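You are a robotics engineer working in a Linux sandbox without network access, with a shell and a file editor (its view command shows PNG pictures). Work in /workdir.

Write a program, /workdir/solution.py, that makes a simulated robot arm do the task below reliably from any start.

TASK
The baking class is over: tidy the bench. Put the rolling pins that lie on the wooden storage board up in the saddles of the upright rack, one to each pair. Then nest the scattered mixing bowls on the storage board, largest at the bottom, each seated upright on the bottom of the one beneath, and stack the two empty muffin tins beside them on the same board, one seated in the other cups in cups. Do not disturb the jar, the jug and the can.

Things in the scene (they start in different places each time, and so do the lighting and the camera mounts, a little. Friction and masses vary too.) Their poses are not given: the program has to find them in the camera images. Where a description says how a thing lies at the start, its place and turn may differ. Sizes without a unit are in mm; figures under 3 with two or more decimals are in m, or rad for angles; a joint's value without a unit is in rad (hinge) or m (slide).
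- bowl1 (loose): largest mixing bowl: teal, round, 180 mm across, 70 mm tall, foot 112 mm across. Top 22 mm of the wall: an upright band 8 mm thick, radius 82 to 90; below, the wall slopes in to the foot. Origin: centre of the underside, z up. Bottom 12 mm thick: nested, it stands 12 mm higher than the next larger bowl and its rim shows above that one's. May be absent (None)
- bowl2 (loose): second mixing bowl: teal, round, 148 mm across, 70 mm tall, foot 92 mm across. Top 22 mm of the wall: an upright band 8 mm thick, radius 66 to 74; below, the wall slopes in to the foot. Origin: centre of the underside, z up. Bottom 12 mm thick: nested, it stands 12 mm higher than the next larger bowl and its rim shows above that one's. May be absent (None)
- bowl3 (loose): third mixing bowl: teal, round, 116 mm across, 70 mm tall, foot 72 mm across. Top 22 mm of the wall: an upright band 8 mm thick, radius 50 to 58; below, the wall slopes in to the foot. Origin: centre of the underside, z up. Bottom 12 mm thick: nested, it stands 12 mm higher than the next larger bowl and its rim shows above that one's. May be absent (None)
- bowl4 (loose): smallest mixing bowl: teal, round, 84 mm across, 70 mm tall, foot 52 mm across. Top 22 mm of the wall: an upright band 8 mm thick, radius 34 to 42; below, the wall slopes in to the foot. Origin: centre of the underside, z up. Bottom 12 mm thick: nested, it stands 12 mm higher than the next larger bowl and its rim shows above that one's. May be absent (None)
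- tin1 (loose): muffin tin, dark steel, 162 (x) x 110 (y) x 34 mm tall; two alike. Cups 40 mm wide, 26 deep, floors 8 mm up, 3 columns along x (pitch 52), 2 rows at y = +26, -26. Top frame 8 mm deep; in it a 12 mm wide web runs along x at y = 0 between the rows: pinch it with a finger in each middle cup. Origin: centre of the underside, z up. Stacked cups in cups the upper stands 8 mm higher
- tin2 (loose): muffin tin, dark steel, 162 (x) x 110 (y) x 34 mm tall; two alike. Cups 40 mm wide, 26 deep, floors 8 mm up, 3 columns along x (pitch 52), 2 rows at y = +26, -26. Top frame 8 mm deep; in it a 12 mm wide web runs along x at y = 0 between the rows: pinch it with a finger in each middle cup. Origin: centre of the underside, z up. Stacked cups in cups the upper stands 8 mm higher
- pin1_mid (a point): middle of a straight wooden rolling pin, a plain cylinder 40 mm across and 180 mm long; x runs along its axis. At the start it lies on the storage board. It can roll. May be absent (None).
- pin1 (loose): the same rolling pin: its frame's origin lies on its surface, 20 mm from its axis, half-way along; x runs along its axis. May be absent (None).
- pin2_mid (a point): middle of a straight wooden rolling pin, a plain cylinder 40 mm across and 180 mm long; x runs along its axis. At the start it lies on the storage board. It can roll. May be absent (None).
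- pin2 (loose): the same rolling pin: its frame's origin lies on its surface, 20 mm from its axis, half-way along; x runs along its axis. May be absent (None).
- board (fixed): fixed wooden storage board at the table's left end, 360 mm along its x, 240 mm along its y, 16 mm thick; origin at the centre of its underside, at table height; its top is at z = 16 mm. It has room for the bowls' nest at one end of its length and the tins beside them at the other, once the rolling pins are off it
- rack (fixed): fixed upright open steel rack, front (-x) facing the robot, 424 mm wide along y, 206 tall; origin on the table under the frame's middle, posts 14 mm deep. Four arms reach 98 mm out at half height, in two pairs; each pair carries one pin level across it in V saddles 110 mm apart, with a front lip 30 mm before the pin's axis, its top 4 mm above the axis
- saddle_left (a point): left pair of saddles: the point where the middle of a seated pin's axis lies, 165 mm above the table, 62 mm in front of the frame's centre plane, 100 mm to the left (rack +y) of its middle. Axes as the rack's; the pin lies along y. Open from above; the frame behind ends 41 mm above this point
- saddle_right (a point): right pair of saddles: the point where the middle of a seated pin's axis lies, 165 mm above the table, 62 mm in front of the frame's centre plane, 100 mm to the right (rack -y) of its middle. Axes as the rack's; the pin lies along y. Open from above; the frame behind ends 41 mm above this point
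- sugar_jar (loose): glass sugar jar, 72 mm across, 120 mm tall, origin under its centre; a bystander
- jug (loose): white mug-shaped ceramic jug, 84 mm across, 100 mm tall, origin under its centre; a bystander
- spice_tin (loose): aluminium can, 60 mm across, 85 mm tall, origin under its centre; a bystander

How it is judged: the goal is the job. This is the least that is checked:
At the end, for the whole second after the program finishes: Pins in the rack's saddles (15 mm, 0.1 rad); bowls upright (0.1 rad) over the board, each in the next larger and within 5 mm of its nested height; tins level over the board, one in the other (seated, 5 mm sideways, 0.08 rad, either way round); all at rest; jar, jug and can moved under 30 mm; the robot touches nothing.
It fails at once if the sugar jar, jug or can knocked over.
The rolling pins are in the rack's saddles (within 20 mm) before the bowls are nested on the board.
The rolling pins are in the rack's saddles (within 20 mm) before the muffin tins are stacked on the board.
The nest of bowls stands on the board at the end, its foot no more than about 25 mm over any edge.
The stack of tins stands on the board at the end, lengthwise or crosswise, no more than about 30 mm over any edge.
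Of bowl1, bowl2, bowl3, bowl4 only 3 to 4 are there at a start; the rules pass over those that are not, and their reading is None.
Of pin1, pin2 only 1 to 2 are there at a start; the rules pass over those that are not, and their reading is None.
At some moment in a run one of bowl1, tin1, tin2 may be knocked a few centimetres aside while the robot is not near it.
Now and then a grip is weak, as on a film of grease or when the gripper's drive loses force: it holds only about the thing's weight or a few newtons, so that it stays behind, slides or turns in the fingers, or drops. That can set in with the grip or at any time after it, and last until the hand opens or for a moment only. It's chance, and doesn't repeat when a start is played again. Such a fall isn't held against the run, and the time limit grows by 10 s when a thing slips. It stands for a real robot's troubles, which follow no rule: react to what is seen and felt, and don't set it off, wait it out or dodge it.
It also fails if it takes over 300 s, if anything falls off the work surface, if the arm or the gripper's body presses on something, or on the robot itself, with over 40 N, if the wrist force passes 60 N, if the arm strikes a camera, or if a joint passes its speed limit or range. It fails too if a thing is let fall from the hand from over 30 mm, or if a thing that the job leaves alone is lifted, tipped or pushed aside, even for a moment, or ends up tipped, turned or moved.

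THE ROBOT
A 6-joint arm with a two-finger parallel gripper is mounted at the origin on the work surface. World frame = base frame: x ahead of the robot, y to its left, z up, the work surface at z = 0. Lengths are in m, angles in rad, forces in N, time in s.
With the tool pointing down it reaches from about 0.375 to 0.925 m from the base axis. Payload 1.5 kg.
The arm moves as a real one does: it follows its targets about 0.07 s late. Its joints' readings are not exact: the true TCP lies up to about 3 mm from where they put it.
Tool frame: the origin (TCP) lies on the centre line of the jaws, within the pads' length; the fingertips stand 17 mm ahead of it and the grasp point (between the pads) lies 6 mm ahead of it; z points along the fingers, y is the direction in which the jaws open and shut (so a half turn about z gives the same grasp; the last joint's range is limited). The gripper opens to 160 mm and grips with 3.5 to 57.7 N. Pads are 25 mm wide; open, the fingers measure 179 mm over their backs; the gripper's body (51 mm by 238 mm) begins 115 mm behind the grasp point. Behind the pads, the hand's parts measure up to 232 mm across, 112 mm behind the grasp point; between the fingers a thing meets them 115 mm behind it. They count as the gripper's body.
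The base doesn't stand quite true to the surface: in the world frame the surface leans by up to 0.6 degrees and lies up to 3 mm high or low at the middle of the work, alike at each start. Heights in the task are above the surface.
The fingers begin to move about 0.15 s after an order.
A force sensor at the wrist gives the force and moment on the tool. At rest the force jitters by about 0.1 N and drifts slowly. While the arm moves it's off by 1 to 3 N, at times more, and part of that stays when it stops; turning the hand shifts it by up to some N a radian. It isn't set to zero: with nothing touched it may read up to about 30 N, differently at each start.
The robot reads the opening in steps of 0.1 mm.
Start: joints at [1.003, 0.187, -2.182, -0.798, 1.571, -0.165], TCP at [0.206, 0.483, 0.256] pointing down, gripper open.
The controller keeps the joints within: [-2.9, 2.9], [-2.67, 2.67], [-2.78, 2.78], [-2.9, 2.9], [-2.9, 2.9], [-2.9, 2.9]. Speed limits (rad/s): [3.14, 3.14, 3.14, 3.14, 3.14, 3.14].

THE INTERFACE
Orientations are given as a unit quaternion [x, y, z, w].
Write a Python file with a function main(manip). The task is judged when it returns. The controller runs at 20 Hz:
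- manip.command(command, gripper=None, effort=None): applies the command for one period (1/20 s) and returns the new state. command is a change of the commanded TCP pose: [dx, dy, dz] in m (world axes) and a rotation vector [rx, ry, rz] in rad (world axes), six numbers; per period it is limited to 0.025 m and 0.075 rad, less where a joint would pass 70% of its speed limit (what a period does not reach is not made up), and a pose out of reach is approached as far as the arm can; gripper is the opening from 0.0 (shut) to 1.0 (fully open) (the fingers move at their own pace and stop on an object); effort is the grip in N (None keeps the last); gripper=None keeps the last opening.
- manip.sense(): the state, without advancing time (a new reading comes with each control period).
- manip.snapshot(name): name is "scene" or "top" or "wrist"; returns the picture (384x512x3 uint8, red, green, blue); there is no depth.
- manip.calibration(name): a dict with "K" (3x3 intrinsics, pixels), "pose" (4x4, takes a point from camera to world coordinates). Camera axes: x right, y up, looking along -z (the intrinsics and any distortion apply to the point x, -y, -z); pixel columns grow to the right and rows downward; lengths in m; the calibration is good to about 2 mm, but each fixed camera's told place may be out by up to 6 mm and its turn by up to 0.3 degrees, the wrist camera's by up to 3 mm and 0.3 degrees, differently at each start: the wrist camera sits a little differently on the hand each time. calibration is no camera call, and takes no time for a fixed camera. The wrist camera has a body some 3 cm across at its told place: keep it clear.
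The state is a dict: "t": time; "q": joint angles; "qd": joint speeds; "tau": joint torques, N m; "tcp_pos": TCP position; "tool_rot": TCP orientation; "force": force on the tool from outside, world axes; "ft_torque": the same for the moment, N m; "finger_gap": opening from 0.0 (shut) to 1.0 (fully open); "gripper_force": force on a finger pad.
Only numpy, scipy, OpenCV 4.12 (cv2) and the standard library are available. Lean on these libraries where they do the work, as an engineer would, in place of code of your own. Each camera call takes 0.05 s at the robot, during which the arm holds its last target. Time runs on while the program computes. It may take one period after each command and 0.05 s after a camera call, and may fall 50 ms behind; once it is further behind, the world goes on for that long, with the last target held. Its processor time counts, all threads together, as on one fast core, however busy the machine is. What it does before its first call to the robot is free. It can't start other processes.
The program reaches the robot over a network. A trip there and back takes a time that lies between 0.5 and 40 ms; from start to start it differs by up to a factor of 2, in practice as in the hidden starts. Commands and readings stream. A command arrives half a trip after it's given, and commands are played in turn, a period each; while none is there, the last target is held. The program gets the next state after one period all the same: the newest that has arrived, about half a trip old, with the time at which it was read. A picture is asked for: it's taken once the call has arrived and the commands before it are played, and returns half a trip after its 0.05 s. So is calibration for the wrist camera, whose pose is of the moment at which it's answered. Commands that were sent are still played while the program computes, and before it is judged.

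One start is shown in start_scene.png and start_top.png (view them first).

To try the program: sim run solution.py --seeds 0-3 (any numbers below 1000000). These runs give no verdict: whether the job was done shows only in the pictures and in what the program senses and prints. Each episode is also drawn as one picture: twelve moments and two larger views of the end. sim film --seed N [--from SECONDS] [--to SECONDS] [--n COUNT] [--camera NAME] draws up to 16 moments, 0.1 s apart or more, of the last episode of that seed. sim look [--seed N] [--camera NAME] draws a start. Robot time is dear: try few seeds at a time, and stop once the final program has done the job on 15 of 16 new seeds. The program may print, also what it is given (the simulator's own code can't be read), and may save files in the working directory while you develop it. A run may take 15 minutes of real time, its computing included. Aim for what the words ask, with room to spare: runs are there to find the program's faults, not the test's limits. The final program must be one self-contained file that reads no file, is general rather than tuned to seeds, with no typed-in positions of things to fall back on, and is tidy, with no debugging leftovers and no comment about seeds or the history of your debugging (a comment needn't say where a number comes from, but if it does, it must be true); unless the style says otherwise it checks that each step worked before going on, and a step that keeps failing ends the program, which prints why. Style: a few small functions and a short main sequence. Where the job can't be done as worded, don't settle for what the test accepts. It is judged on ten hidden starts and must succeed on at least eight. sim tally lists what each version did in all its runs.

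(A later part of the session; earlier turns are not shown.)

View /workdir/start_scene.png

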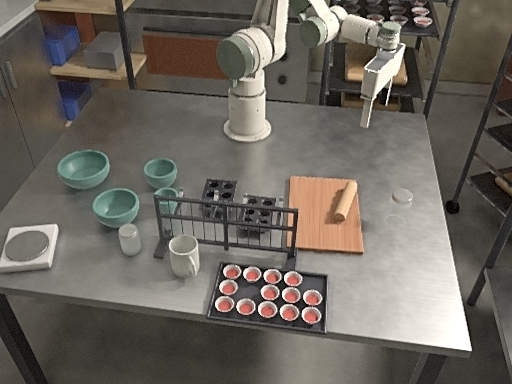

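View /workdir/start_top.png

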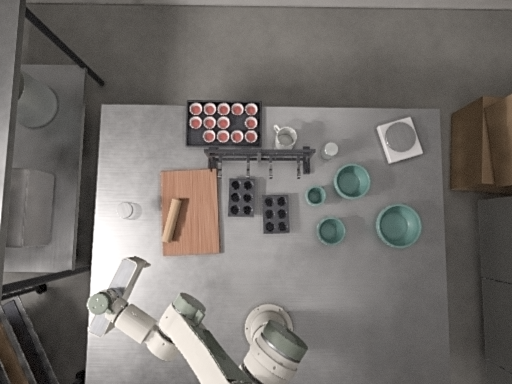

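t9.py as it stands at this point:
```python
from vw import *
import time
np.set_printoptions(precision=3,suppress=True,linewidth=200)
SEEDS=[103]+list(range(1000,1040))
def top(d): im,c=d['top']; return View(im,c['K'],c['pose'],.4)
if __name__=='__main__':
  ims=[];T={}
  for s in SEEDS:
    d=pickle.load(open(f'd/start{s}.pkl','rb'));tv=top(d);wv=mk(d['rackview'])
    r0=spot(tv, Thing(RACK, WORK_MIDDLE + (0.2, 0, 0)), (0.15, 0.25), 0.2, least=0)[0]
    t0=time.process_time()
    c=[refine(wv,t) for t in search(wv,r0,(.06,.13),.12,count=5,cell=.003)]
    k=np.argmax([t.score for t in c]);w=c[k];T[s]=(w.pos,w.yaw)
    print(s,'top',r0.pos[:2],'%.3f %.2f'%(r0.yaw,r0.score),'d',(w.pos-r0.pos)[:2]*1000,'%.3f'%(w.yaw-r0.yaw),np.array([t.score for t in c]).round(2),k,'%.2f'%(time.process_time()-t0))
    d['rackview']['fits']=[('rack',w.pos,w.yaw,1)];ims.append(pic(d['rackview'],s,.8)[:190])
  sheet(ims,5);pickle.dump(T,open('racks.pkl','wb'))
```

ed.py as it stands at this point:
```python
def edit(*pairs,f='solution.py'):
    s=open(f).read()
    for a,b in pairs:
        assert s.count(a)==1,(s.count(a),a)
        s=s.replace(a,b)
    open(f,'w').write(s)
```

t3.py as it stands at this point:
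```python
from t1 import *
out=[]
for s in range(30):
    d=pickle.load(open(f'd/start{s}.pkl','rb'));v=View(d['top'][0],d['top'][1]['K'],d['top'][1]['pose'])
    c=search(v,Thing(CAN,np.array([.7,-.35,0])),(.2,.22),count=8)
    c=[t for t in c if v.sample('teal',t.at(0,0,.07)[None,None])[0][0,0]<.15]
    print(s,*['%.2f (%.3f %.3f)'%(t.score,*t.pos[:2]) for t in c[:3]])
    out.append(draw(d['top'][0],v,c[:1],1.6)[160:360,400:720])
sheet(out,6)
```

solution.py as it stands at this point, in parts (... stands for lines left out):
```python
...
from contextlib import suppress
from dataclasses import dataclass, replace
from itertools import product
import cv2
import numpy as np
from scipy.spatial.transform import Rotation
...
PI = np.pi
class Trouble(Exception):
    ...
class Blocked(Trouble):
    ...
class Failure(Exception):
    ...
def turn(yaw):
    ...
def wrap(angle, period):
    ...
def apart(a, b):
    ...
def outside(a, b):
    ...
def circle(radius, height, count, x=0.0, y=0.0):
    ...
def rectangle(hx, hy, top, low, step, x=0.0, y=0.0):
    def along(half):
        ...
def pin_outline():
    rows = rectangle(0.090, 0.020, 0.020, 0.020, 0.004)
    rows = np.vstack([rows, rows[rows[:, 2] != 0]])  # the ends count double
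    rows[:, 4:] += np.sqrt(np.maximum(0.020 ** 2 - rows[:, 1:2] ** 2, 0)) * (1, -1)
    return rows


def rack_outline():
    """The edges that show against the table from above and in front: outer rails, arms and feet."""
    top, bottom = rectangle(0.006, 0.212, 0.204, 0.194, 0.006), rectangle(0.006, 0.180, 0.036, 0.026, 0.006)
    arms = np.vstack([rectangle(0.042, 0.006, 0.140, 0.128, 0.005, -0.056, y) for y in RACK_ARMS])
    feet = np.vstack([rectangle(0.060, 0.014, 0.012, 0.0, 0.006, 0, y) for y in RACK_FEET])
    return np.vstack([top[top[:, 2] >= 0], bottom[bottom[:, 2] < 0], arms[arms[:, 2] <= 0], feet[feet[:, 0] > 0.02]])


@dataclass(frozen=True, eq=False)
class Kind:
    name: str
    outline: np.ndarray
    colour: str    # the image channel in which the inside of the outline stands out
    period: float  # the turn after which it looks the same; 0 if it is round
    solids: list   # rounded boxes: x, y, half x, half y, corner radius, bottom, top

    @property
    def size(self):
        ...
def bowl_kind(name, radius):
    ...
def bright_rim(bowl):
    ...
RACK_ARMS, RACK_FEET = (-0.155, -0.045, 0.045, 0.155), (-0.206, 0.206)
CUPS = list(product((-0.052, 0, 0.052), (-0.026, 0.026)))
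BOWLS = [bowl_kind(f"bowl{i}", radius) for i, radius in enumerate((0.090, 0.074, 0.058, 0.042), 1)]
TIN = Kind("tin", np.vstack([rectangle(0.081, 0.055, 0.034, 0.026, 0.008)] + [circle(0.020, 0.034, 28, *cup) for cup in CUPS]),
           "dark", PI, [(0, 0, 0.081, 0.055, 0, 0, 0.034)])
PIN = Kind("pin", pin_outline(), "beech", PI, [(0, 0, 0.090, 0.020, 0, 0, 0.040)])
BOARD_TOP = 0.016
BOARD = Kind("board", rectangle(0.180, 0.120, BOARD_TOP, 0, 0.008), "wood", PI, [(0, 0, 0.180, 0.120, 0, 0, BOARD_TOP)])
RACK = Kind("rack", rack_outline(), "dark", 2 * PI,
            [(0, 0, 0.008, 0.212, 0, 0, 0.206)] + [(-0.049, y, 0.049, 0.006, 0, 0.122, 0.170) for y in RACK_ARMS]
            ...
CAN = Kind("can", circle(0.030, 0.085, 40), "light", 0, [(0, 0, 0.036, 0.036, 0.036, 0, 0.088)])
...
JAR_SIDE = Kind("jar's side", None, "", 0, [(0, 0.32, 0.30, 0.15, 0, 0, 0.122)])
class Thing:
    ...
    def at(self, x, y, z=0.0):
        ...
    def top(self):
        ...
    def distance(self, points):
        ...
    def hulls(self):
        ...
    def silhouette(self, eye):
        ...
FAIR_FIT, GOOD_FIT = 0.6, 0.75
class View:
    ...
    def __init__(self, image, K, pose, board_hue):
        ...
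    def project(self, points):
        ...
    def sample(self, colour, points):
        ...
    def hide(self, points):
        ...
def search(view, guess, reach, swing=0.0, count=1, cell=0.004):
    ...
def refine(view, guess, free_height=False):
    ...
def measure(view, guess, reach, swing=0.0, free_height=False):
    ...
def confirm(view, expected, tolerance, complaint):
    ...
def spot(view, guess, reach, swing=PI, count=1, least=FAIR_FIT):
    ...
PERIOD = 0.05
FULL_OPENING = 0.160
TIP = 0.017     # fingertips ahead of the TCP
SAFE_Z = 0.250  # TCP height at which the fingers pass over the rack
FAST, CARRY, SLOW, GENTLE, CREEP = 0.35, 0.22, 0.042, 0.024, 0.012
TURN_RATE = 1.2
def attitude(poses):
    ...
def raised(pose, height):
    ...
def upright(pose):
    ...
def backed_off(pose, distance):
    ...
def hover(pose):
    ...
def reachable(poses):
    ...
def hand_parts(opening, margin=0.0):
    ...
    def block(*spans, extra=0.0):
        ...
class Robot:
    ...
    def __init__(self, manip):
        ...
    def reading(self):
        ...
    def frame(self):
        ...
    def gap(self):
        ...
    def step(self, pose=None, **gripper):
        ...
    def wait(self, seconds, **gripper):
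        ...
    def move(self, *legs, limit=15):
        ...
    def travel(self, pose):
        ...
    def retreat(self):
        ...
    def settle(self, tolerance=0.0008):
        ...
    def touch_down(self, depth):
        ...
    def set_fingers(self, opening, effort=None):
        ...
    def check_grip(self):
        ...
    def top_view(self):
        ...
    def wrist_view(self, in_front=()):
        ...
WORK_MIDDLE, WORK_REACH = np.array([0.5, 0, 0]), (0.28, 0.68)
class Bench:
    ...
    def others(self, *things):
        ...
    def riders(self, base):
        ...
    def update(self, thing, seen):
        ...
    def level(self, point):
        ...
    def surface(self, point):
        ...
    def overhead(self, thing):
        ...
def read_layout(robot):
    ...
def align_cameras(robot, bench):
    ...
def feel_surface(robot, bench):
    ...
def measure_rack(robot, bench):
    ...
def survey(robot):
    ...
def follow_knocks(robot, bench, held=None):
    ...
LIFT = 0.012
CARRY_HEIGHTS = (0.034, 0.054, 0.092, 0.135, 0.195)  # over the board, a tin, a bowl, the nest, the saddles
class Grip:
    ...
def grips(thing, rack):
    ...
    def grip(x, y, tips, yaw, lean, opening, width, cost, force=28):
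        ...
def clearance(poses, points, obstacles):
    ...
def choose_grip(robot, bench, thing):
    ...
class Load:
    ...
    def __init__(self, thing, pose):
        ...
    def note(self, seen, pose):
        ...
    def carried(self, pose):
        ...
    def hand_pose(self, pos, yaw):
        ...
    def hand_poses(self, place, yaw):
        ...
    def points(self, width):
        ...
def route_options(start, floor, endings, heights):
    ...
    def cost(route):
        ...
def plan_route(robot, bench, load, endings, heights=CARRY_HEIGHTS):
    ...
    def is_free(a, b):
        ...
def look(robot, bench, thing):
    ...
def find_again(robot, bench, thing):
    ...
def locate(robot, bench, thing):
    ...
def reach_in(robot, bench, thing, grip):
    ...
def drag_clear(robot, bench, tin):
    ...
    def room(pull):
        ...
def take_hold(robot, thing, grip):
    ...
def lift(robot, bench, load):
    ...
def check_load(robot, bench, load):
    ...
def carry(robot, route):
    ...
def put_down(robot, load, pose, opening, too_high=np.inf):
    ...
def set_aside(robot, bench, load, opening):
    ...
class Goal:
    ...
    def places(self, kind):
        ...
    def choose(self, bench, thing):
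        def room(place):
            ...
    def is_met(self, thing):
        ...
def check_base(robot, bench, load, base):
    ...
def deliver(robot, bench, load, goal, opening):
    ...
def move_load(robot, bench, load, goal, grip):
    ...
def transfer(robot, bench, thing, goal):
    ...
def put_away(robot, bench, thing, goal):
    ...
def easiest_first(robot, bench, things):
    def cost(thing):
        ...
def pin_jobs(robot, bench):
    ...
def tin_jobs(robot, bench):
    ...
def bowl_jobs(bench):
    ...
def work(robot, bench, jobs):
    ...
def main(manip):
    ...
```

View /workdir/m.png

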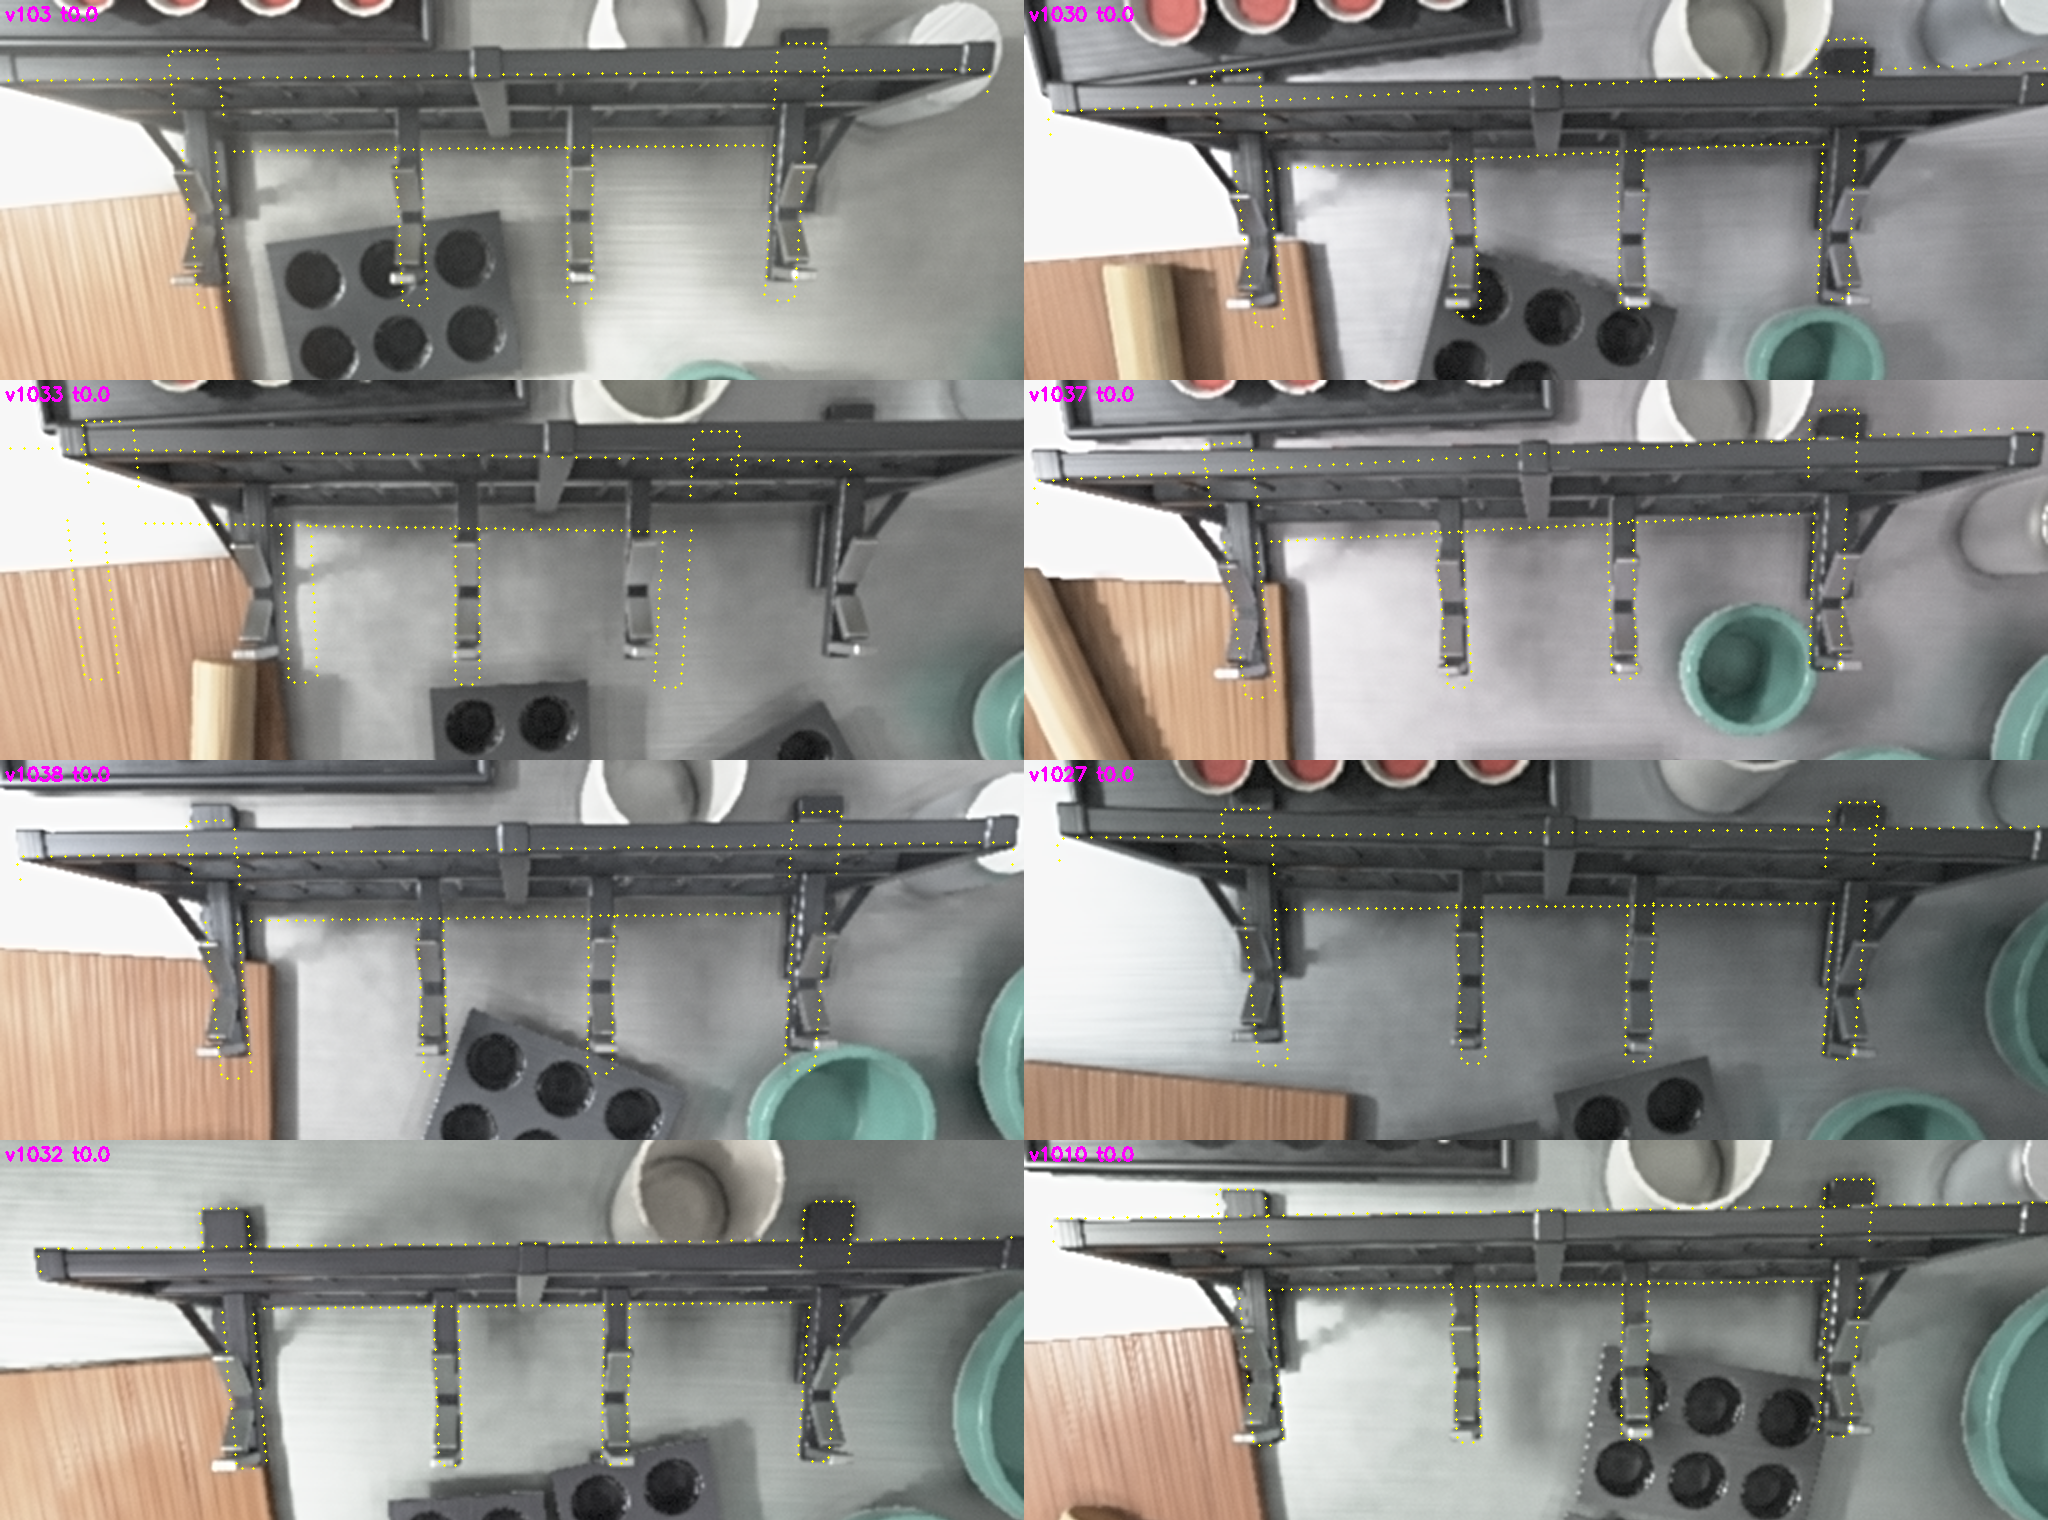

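```bash
cd /workdir && python3 - <<'E'
from t9 import *
import matplotlib; matplotlib.use('Agg'); import matplotlib.pyplot as plt
T=pickle.load(open('racks.pkl','rb'))
xs=np.arange(-.13,.09,.0005);ys=np.arange(-.26,.26,.0005)
fig,ax=plt.subplots(4,1,figsize=(19,24))
D=[(s,pickle.load(open(f'd/start{s}.pkl','rb'))) for s in SEEDS if s not in (103,1030,1033,1037,1038,1027)]
for a,(z,cam) in zip(ax,((.14,'w'),(.204,'w'),(.14,'t'),(.012,'t'))):
    acc=[]
    for s,d in D:
        v=mk(d['rackview']) if cam=='w' else top(d);r=Thing(RACK,*T[s])
        if cam=='t': r=refine(v,r)
        g=np.stack(np.broadcast_arrays(xs[:,None],ys),-1)@turn(r.yaw).T+r.pos[:2]
        acc.append(v.sample('light',np.dstack([g,np.full(g.shape[:2],z)]))[0])
    a.imshow(np.mean(acc,0),extent=(ys[0]*1e3,ys[-1]*1e3,xs[0]*1e3,xs[-1]*1e3),origin='lower',cmap='gray');a.set_yticks(np.arange(-130,90,10));a.set_xticks(np.arange(-260,260,20));a.set_title(f'{cam} {z}')
plt.tight_layout();plt.savefig('m.png',dpi=80)
E
```

View /workdir/m.png

```text
Traceback (most recent call last):
  File "<stdin>", line 2, in <module>
ModuleNotFoundError: No module named 'matplotlib'
```

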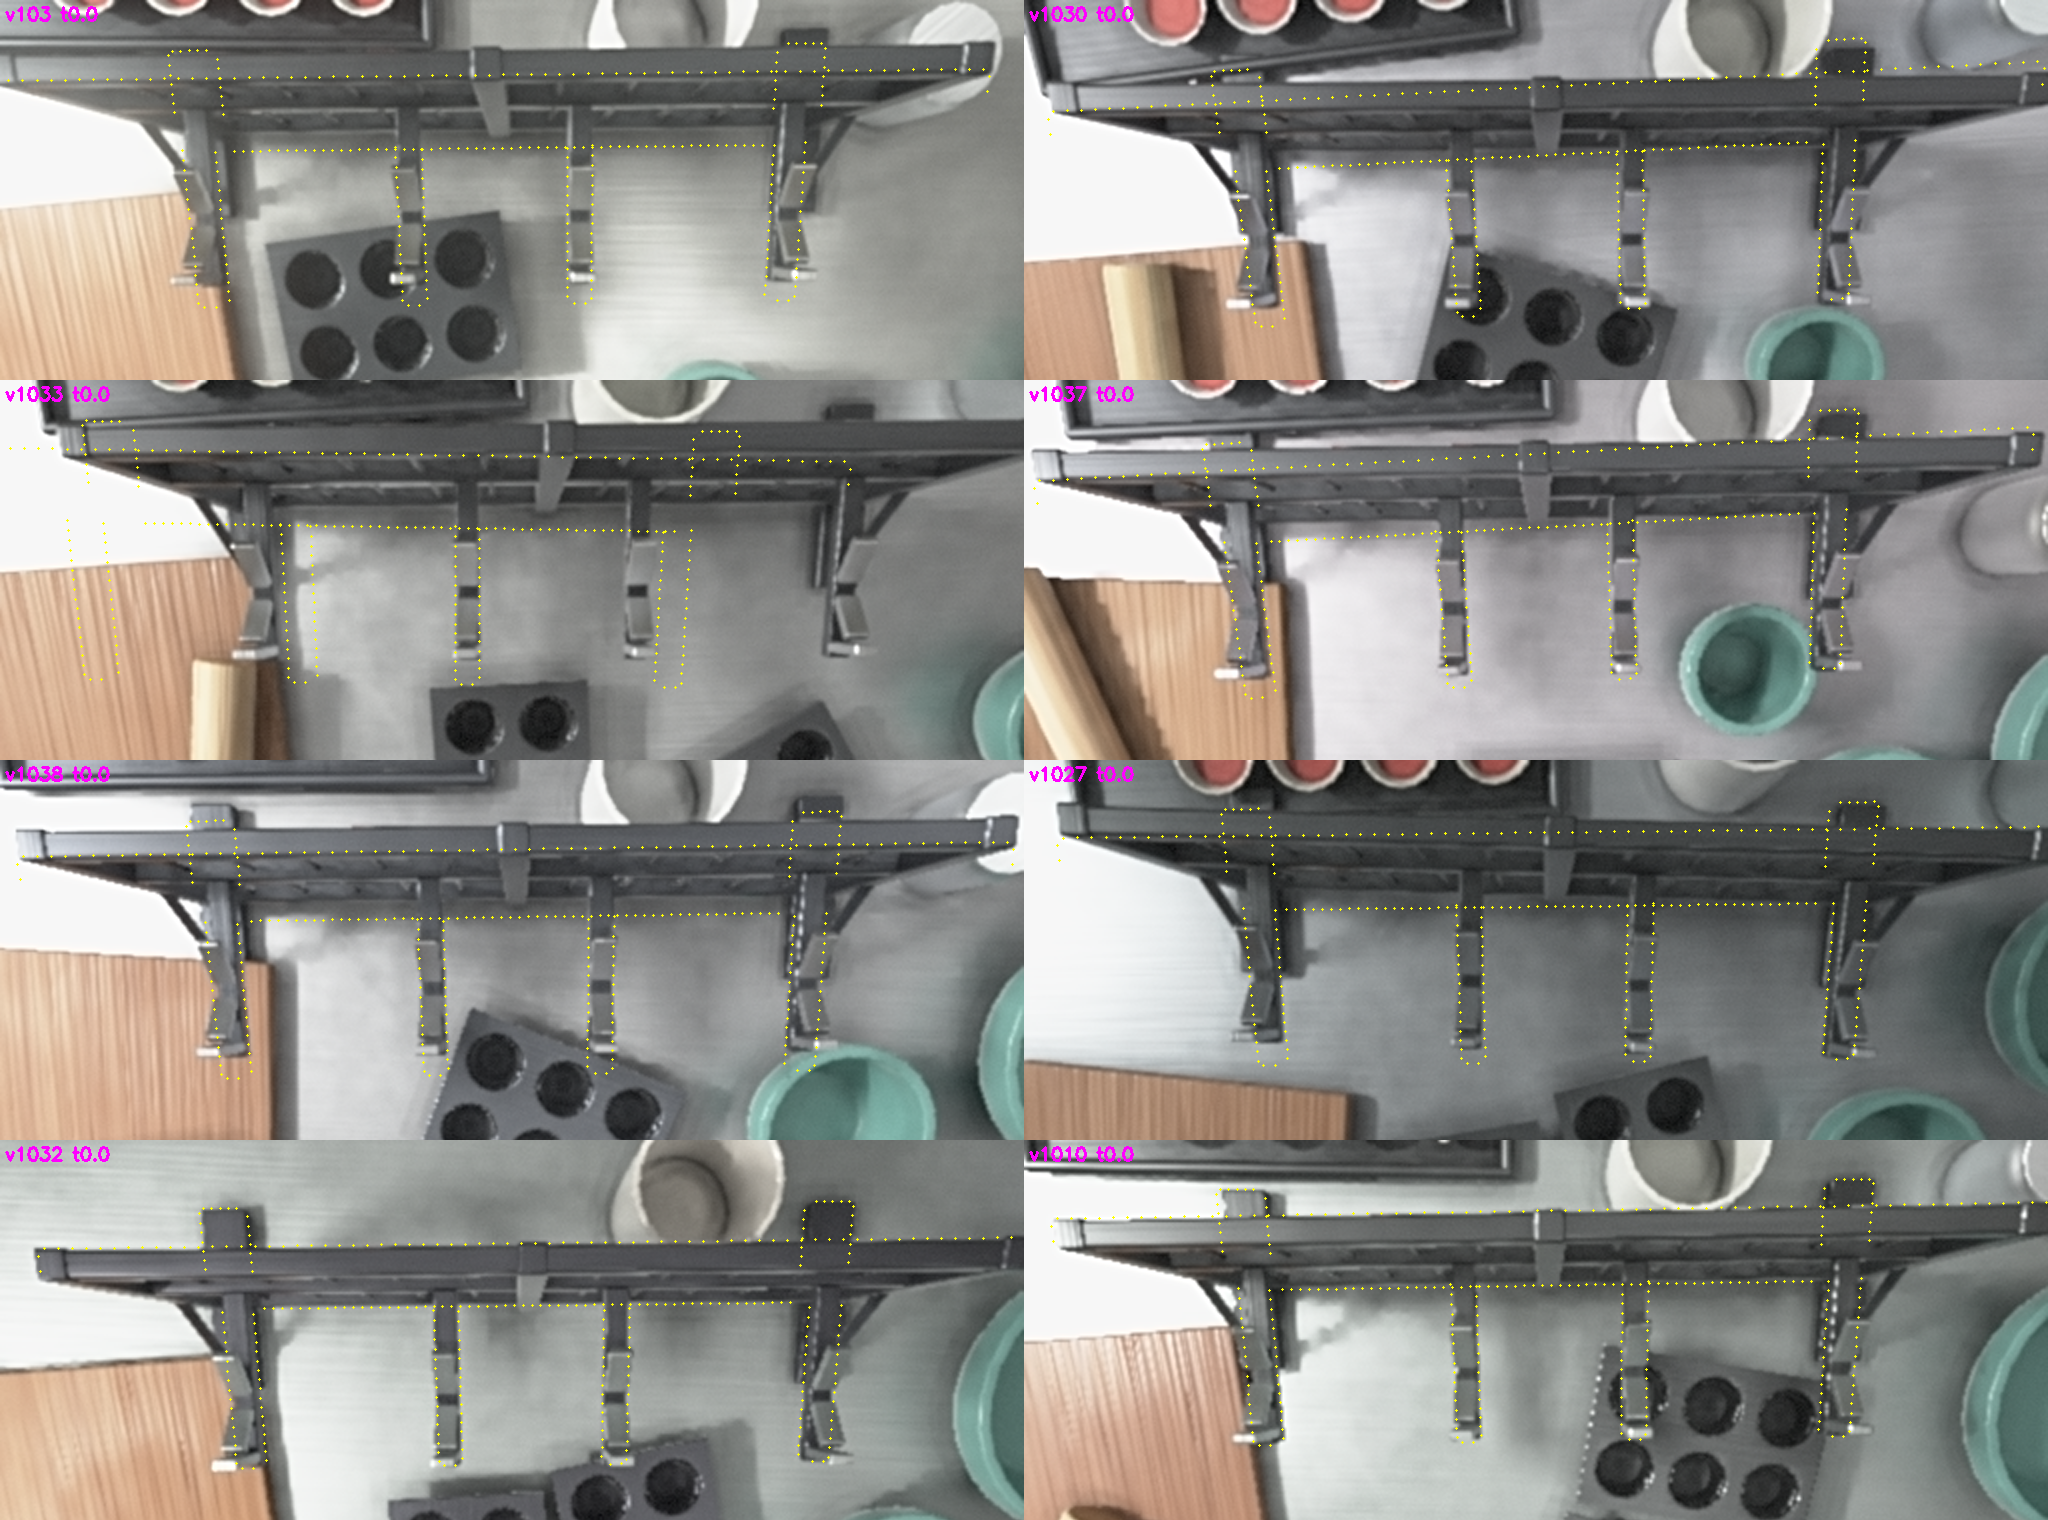

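```bash
cd /workdir && python3 - <<'E'
from t9 import *
T=pickle.load(open('racks.pkl','rb'))
xs=np.arange(.09,-.13,-1/3000);ys=np.arange(.26,-.26,-1/3000)
D=[(s,pickle.load(open(f'd/start{s}.pkl','rb'))) for s in SEEDS if s not in (103,1030,1033,1037,1038,1027)];out=[]
for (z,cam) in ((.14,'w'),(.204,'w'),(.012,'t')):
    acc=[]
    for s,d in D:
        v=mk(d['rackview']) if cam=='w' else top(d);r=Thing(RACK,*T[s])
        if cam=='t': r=refine(v,r)
        g=np.stack(np.broadcast_arrays(xs[:,None],ys),-1)@turn(r.yaw).T+r.pos[:2]
        acc.append(v.sample('light',np.dstack([g,np.full(g.shape[:2],z)]))[0])
    im=cv2.cvtColor(cv2.normalize(np.mean(acc,0),None,0,300,cv2.NORM_MINMAX).clip(0,255).astype(np.uint8),cv2.COLOR_GRAY2BGR)
    for x in range(-120,90,10):
        r=int((90-x)*3);cv2.putText(im,str(x),(0,r+4),0,.4,(0,0,255));im[r,40::12]=(0,0,255)
    for y in range(-240,260,20): c=int((260-y)*3);cv2.putText(im,str(y),(c-12,650),0,.4,(0,0,255));im[::12,c]=(0,0,255)
    out.append(im)
cv2.imwrite('m.png',np.vstack(out))
E
```

View /workdir/m.png

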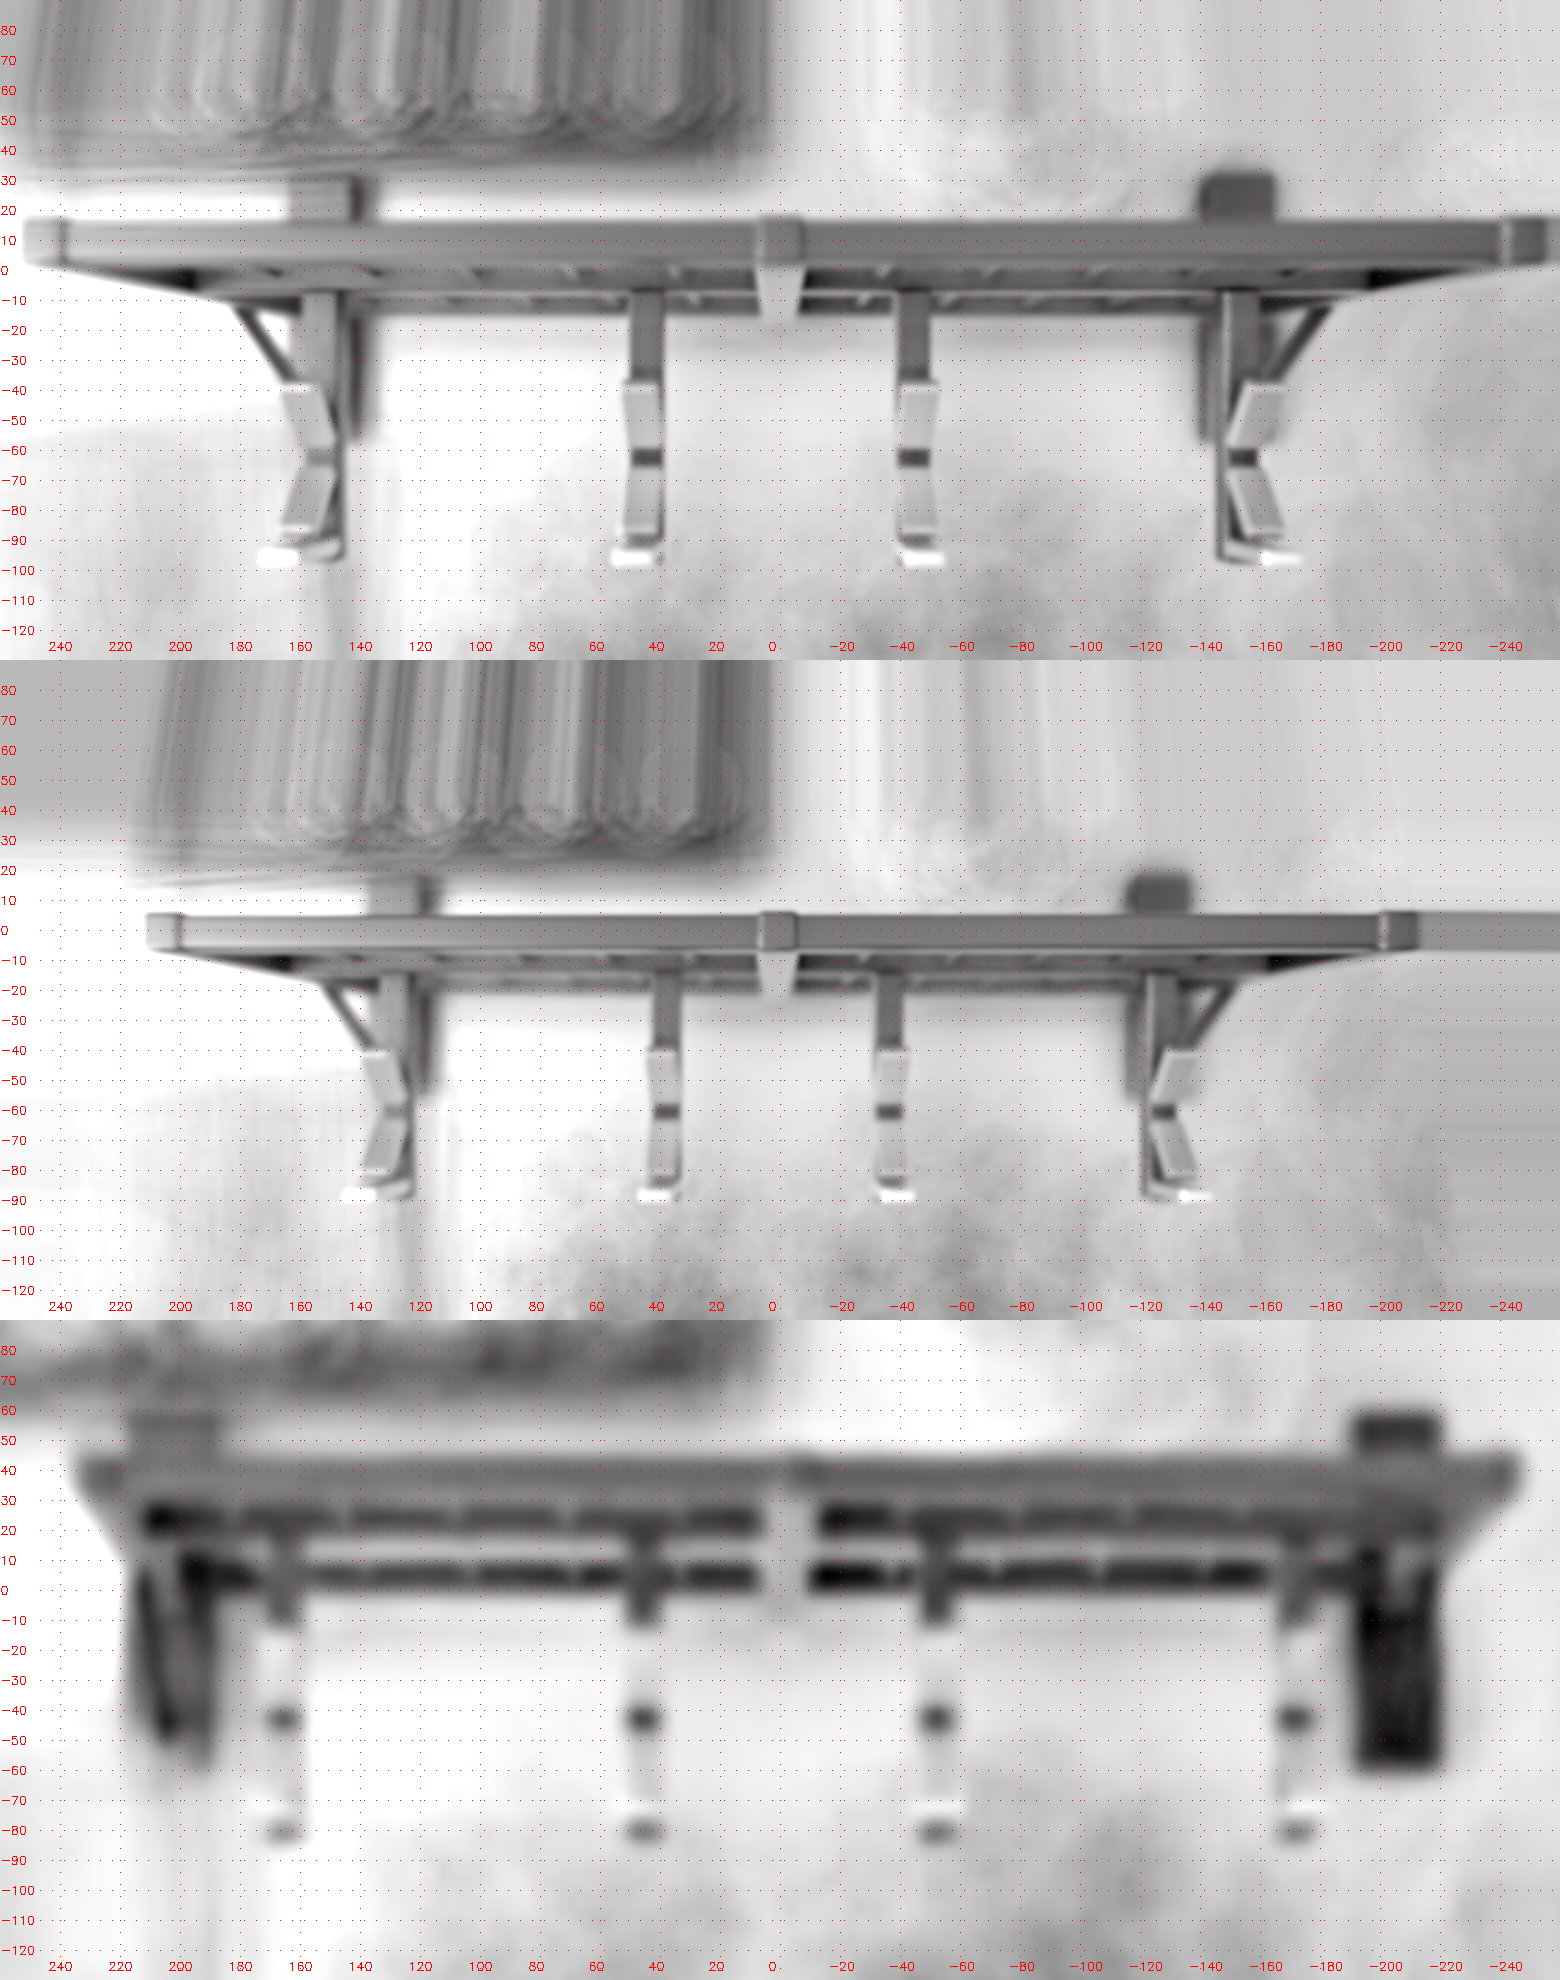

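```bash
cd /workdir && python3 - <<'E'
from ed import edit
s=open('solution.py').read()
a=s.index('def rack_outline');b=s.index('@dataclass(frozen')
s=s[:a]+'''def rack_outline():
    """What shows dark from above and in front: the frame, the arms' roots, the saddles' notches and the feet."""
    top, bottom = rectangle(0.006, 0.212, 0.204, 0.194, 0.010), rectangle(0.006, 0.180, 0.036, 0.026, 0.008)
    below_top = top[top[:, 2] < 0] * (1, 1, -1, 1, 1, 1)
    roots = np.vstack([rectangle(0.011, 0.005, 0.135, 0.128, 0.004, -0.026, y) for y in RACK_ARMS])
    notches = [rectangle(0.003, 0.005, 0.135, 0.135, 0.002, -0.062, y) for y in RACK_ARMS]
    feet = np.vstack([rectangle(0.060, 0.014, 0.012, 0.0, 0.006, 0, y) for y in RACK_FEET])
    return np.vstack([top[top[:, 2] >= 0], below_top, bottom[bottom[:, 2] < 0], roots[roots[:, 2] <= 0], *notches,
                      feet[abs(feet[:, 0] - 0.01) > 0.025]])


'''+s[b:]
open('solution.py','w').write(s)
E
cp racks.pkl racks0.pkl; python3 t9.py
```

```text
103 top [0.714 0.042] 0.012 0.74 d [  0.793 -11.279] 0.009 [0.69 0.28 0.32 0.37 0.35] 0 0.29
1000 top [0.718 0.052] -0.003 0.71 d [-2.705 -1.686] 0.014 [0.59 0.34 0.37 0.32 0.32] 0 0.30
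1001 top [0.7   0.029] -0.047 0.79 d [1.012 4.337] 0.018 [0.72 0.37 0.41 0.32 0.27] 0 0.29
1002 top [0.71  0.035] -0.037 0.79 d [-3.226  6.918] 0.005 [0.72 0.34 0.41 0.32 0.44] 0 0.28
1003 top [0.714 0.047] 0.011 0.83 d [-1.946 -0.32 ] 0.013 [0.75 0.41 0.43 0.29 0.35] 0 0.29
1004 top [0.707 0.025] 0.017 0.80 d [ 1.552 11.722] 0.016 [0.69 0.41 0.41 0.35 0.37] 0 0.29
1005 top [0.695 0.03 ] -0.048 0.81 d [10.809  5.1  ] 0.006 [0.64 0.36 0.29 0.33 0.3 ] 0 0.30
1006 top [0.704 0.038] 0.025 0.81 d [2.494 1.987] 0.005 [0.61 0.32 0.36 0.27 0.23] 0 0.29
1007 top [0.706 0.043] -0.022 0.80 d [7.062 7.305] 0.001 [0.58 0.34 0.31 0.21 0.31] 0 0.30
1008 top [0.725 0.047] -0.046 0.75 d [-6.743  2.242] 0.008 [0.68 0.37 0.39 0.3  0.28] 0 0.29
1009 top [0.715 0.038] 0.004 0.74 d [-2.399  6.771] 0.007 [0.77 0.43 0.45 0.25 0.36] 0 0.29
1010 top [0.702 0.033] 0.027 0.83 d [7.22  1.285] 0.012 [0.7  0.36 0.29 0.35 0.35] 0 0.29
1011 top [0.71 0.04] 0.048 0.80 d [-6.24  -1.684] 0.011 [0.65 0.32 0.29 0.26 0.29] 0 0.29
1012 top [0.718 0.042] -0.040 0.74 d [-9.72   5.453] 0.018 [0.67 0.39 0.38 0.35 0.23] 0 0.28
1013 top [0.707 0.035] 0.006 0.79 d [5.85  2.106] 0.011 [0.61 0.28 0.34 0.29 0.25] 0 0.28
1014 top [0.709 0.036] 0.017 0.86 d [0.06  0.578] 0.009 [0.71 0.36 0.42 0.43 0.37] 0 0.29
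1015 top [0.696 0.04 ] 0.020 0.80 d [ 6.465 -8.405] 0.008 [0.61 0.31 0.24 0.26 0.21] 0 0.29
1016 top [0.694 0.036] -0.024 0.80 d [ 7.942 -2.313] 0.007 [0.68 0.31 0.37 0.34 0.3 ] 0 0.29
1017 top [0.705 0.035] -0.005 0.77 d [1.203 4.303] 0.016 [0.59 0.32 0.37 0.27 0.25] 0 0.30
1018 top [0.713 0.037] 0.010 0.76 d [-2.72   4.407] 0.009 [0.71 0.37 0.31 0.33 0.42] 0 0.30
1019 top [0.69 0.07] 0.023 0.79 d [10.255  0.402] 0.010 [0.66 0.39 0.37 0.27 0.3 ] 0 0.30
1020 top [0.709 0.042] -0.043 0.82 d [-3.753  1.018] 0.013 [0.72 0.44 0.39 0.34 0.43] 0 0.31
1021 top [0.703 0.046] 0.014 0.75 d [2.993 7.648] 0.006 [0.68 0.36 0.36 0.25 0.33] 0 0.31
1022 top [0.713 0.043] -0.006 0.79 d [-1.938  7.241] 0.007 [0.67 0.37 0.4  0.3  0.27] 0 0.31
1023 top [0.711 0.031] -0.020 0.84 d [6.136 3.214] 0.006 [0.63 0.34 0.3  0.39 0.3 ] 0 0.30
1024 top [0.707 0.034] 0.034 0.84 d [ 2.694 -2.417] 0.011 [0.65 0.36 0.44 0.37 0.35] 0 0.30
1025 top [0.712 0.043] -0.047 0.74 d [-6.686  1.548] 0.012 [0.69 0.32 0.42 0.33 0.24] 0 0.29
1026 top [0.714 0.038] -0.032 0.84 d [-3.138  1.346] 0.008 [0.67 0.35 0.37 0.33 0.19] 0 0.29
1027 top [0.71 0.05] -0.040 0.75 d [ 6.781 -1.63 ] 0.014 [0.7  0.46 0.29 0.22 0.21] 0 0.30
1028 top [0.714 0.049] 0.005 0.72 d [-1.389  4.764] 0.014 [0.72 0.39 0.33 0.34 0.41] 0 0.29
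1029 top [0.715 0.029] 0.037 0.76 d [-0.341  9.18 ] 0.008 [0.71 0.38 0.29 0.4  0.37] 0 0.30
1030 top [0.713 0.042] -0.047 0.77 d [3.696 1.617] 0.006 [0.69 0.39 0.4  0.31 0.33] 0 0.29
1031 top [0.701 0.045] -0.017 0.83 d [4.308 0.695] 0.004 [0.6  0.33 0.31 0.3  0.28] 0 0.29
1032 top [0.654 0.114] 0.047 0.82 d [-6.827 -2.734] 0.011 [0.72 0.35 0.39 0.31 0.31] 0 0.30
1033 top [0.707 0.046] -0.018 0.77 d [3.468 3.706] 0.001 [0.64 0.33 0.32 0.28 0.31] 0 0.30
1034 top [0.714 0.046] 0.029 0.71 d [-7.715  4.353] 0.015 [0.73 0.42 0.37 0.39 0.39] 0 0.31
1035 top [0.711 0.033] -0.020 0.84 d [-3.116  6.494] 0.012 [0.7  0.37 0.36 0.29 0.37] 0 0.30
1036 top [0.688 0.04 ] 0.030 0.84 d [ 5.037 -2.217] 0.009 [0.68 0.37 0.36 0.3  0.31] 0 0.29
1037 top [0.702 0.039] 0.038 0.80 d [9.326 7.779] 0.008 [0.72 0.38 0.25 0.35 0.32] 0 0.29
1038 top [0.704 0.038] 0.040 0.84 d [9.863 6.709] 0.011 [0.72 0.4  0.28 0.28 0.28] 0 0.29
1039 top [0.703 0.053] 0.023 0.74 d [ 0.171 -5.473] 0.011 [0.69 0.42 0.32 0.28 0.37] 0 0.30
```

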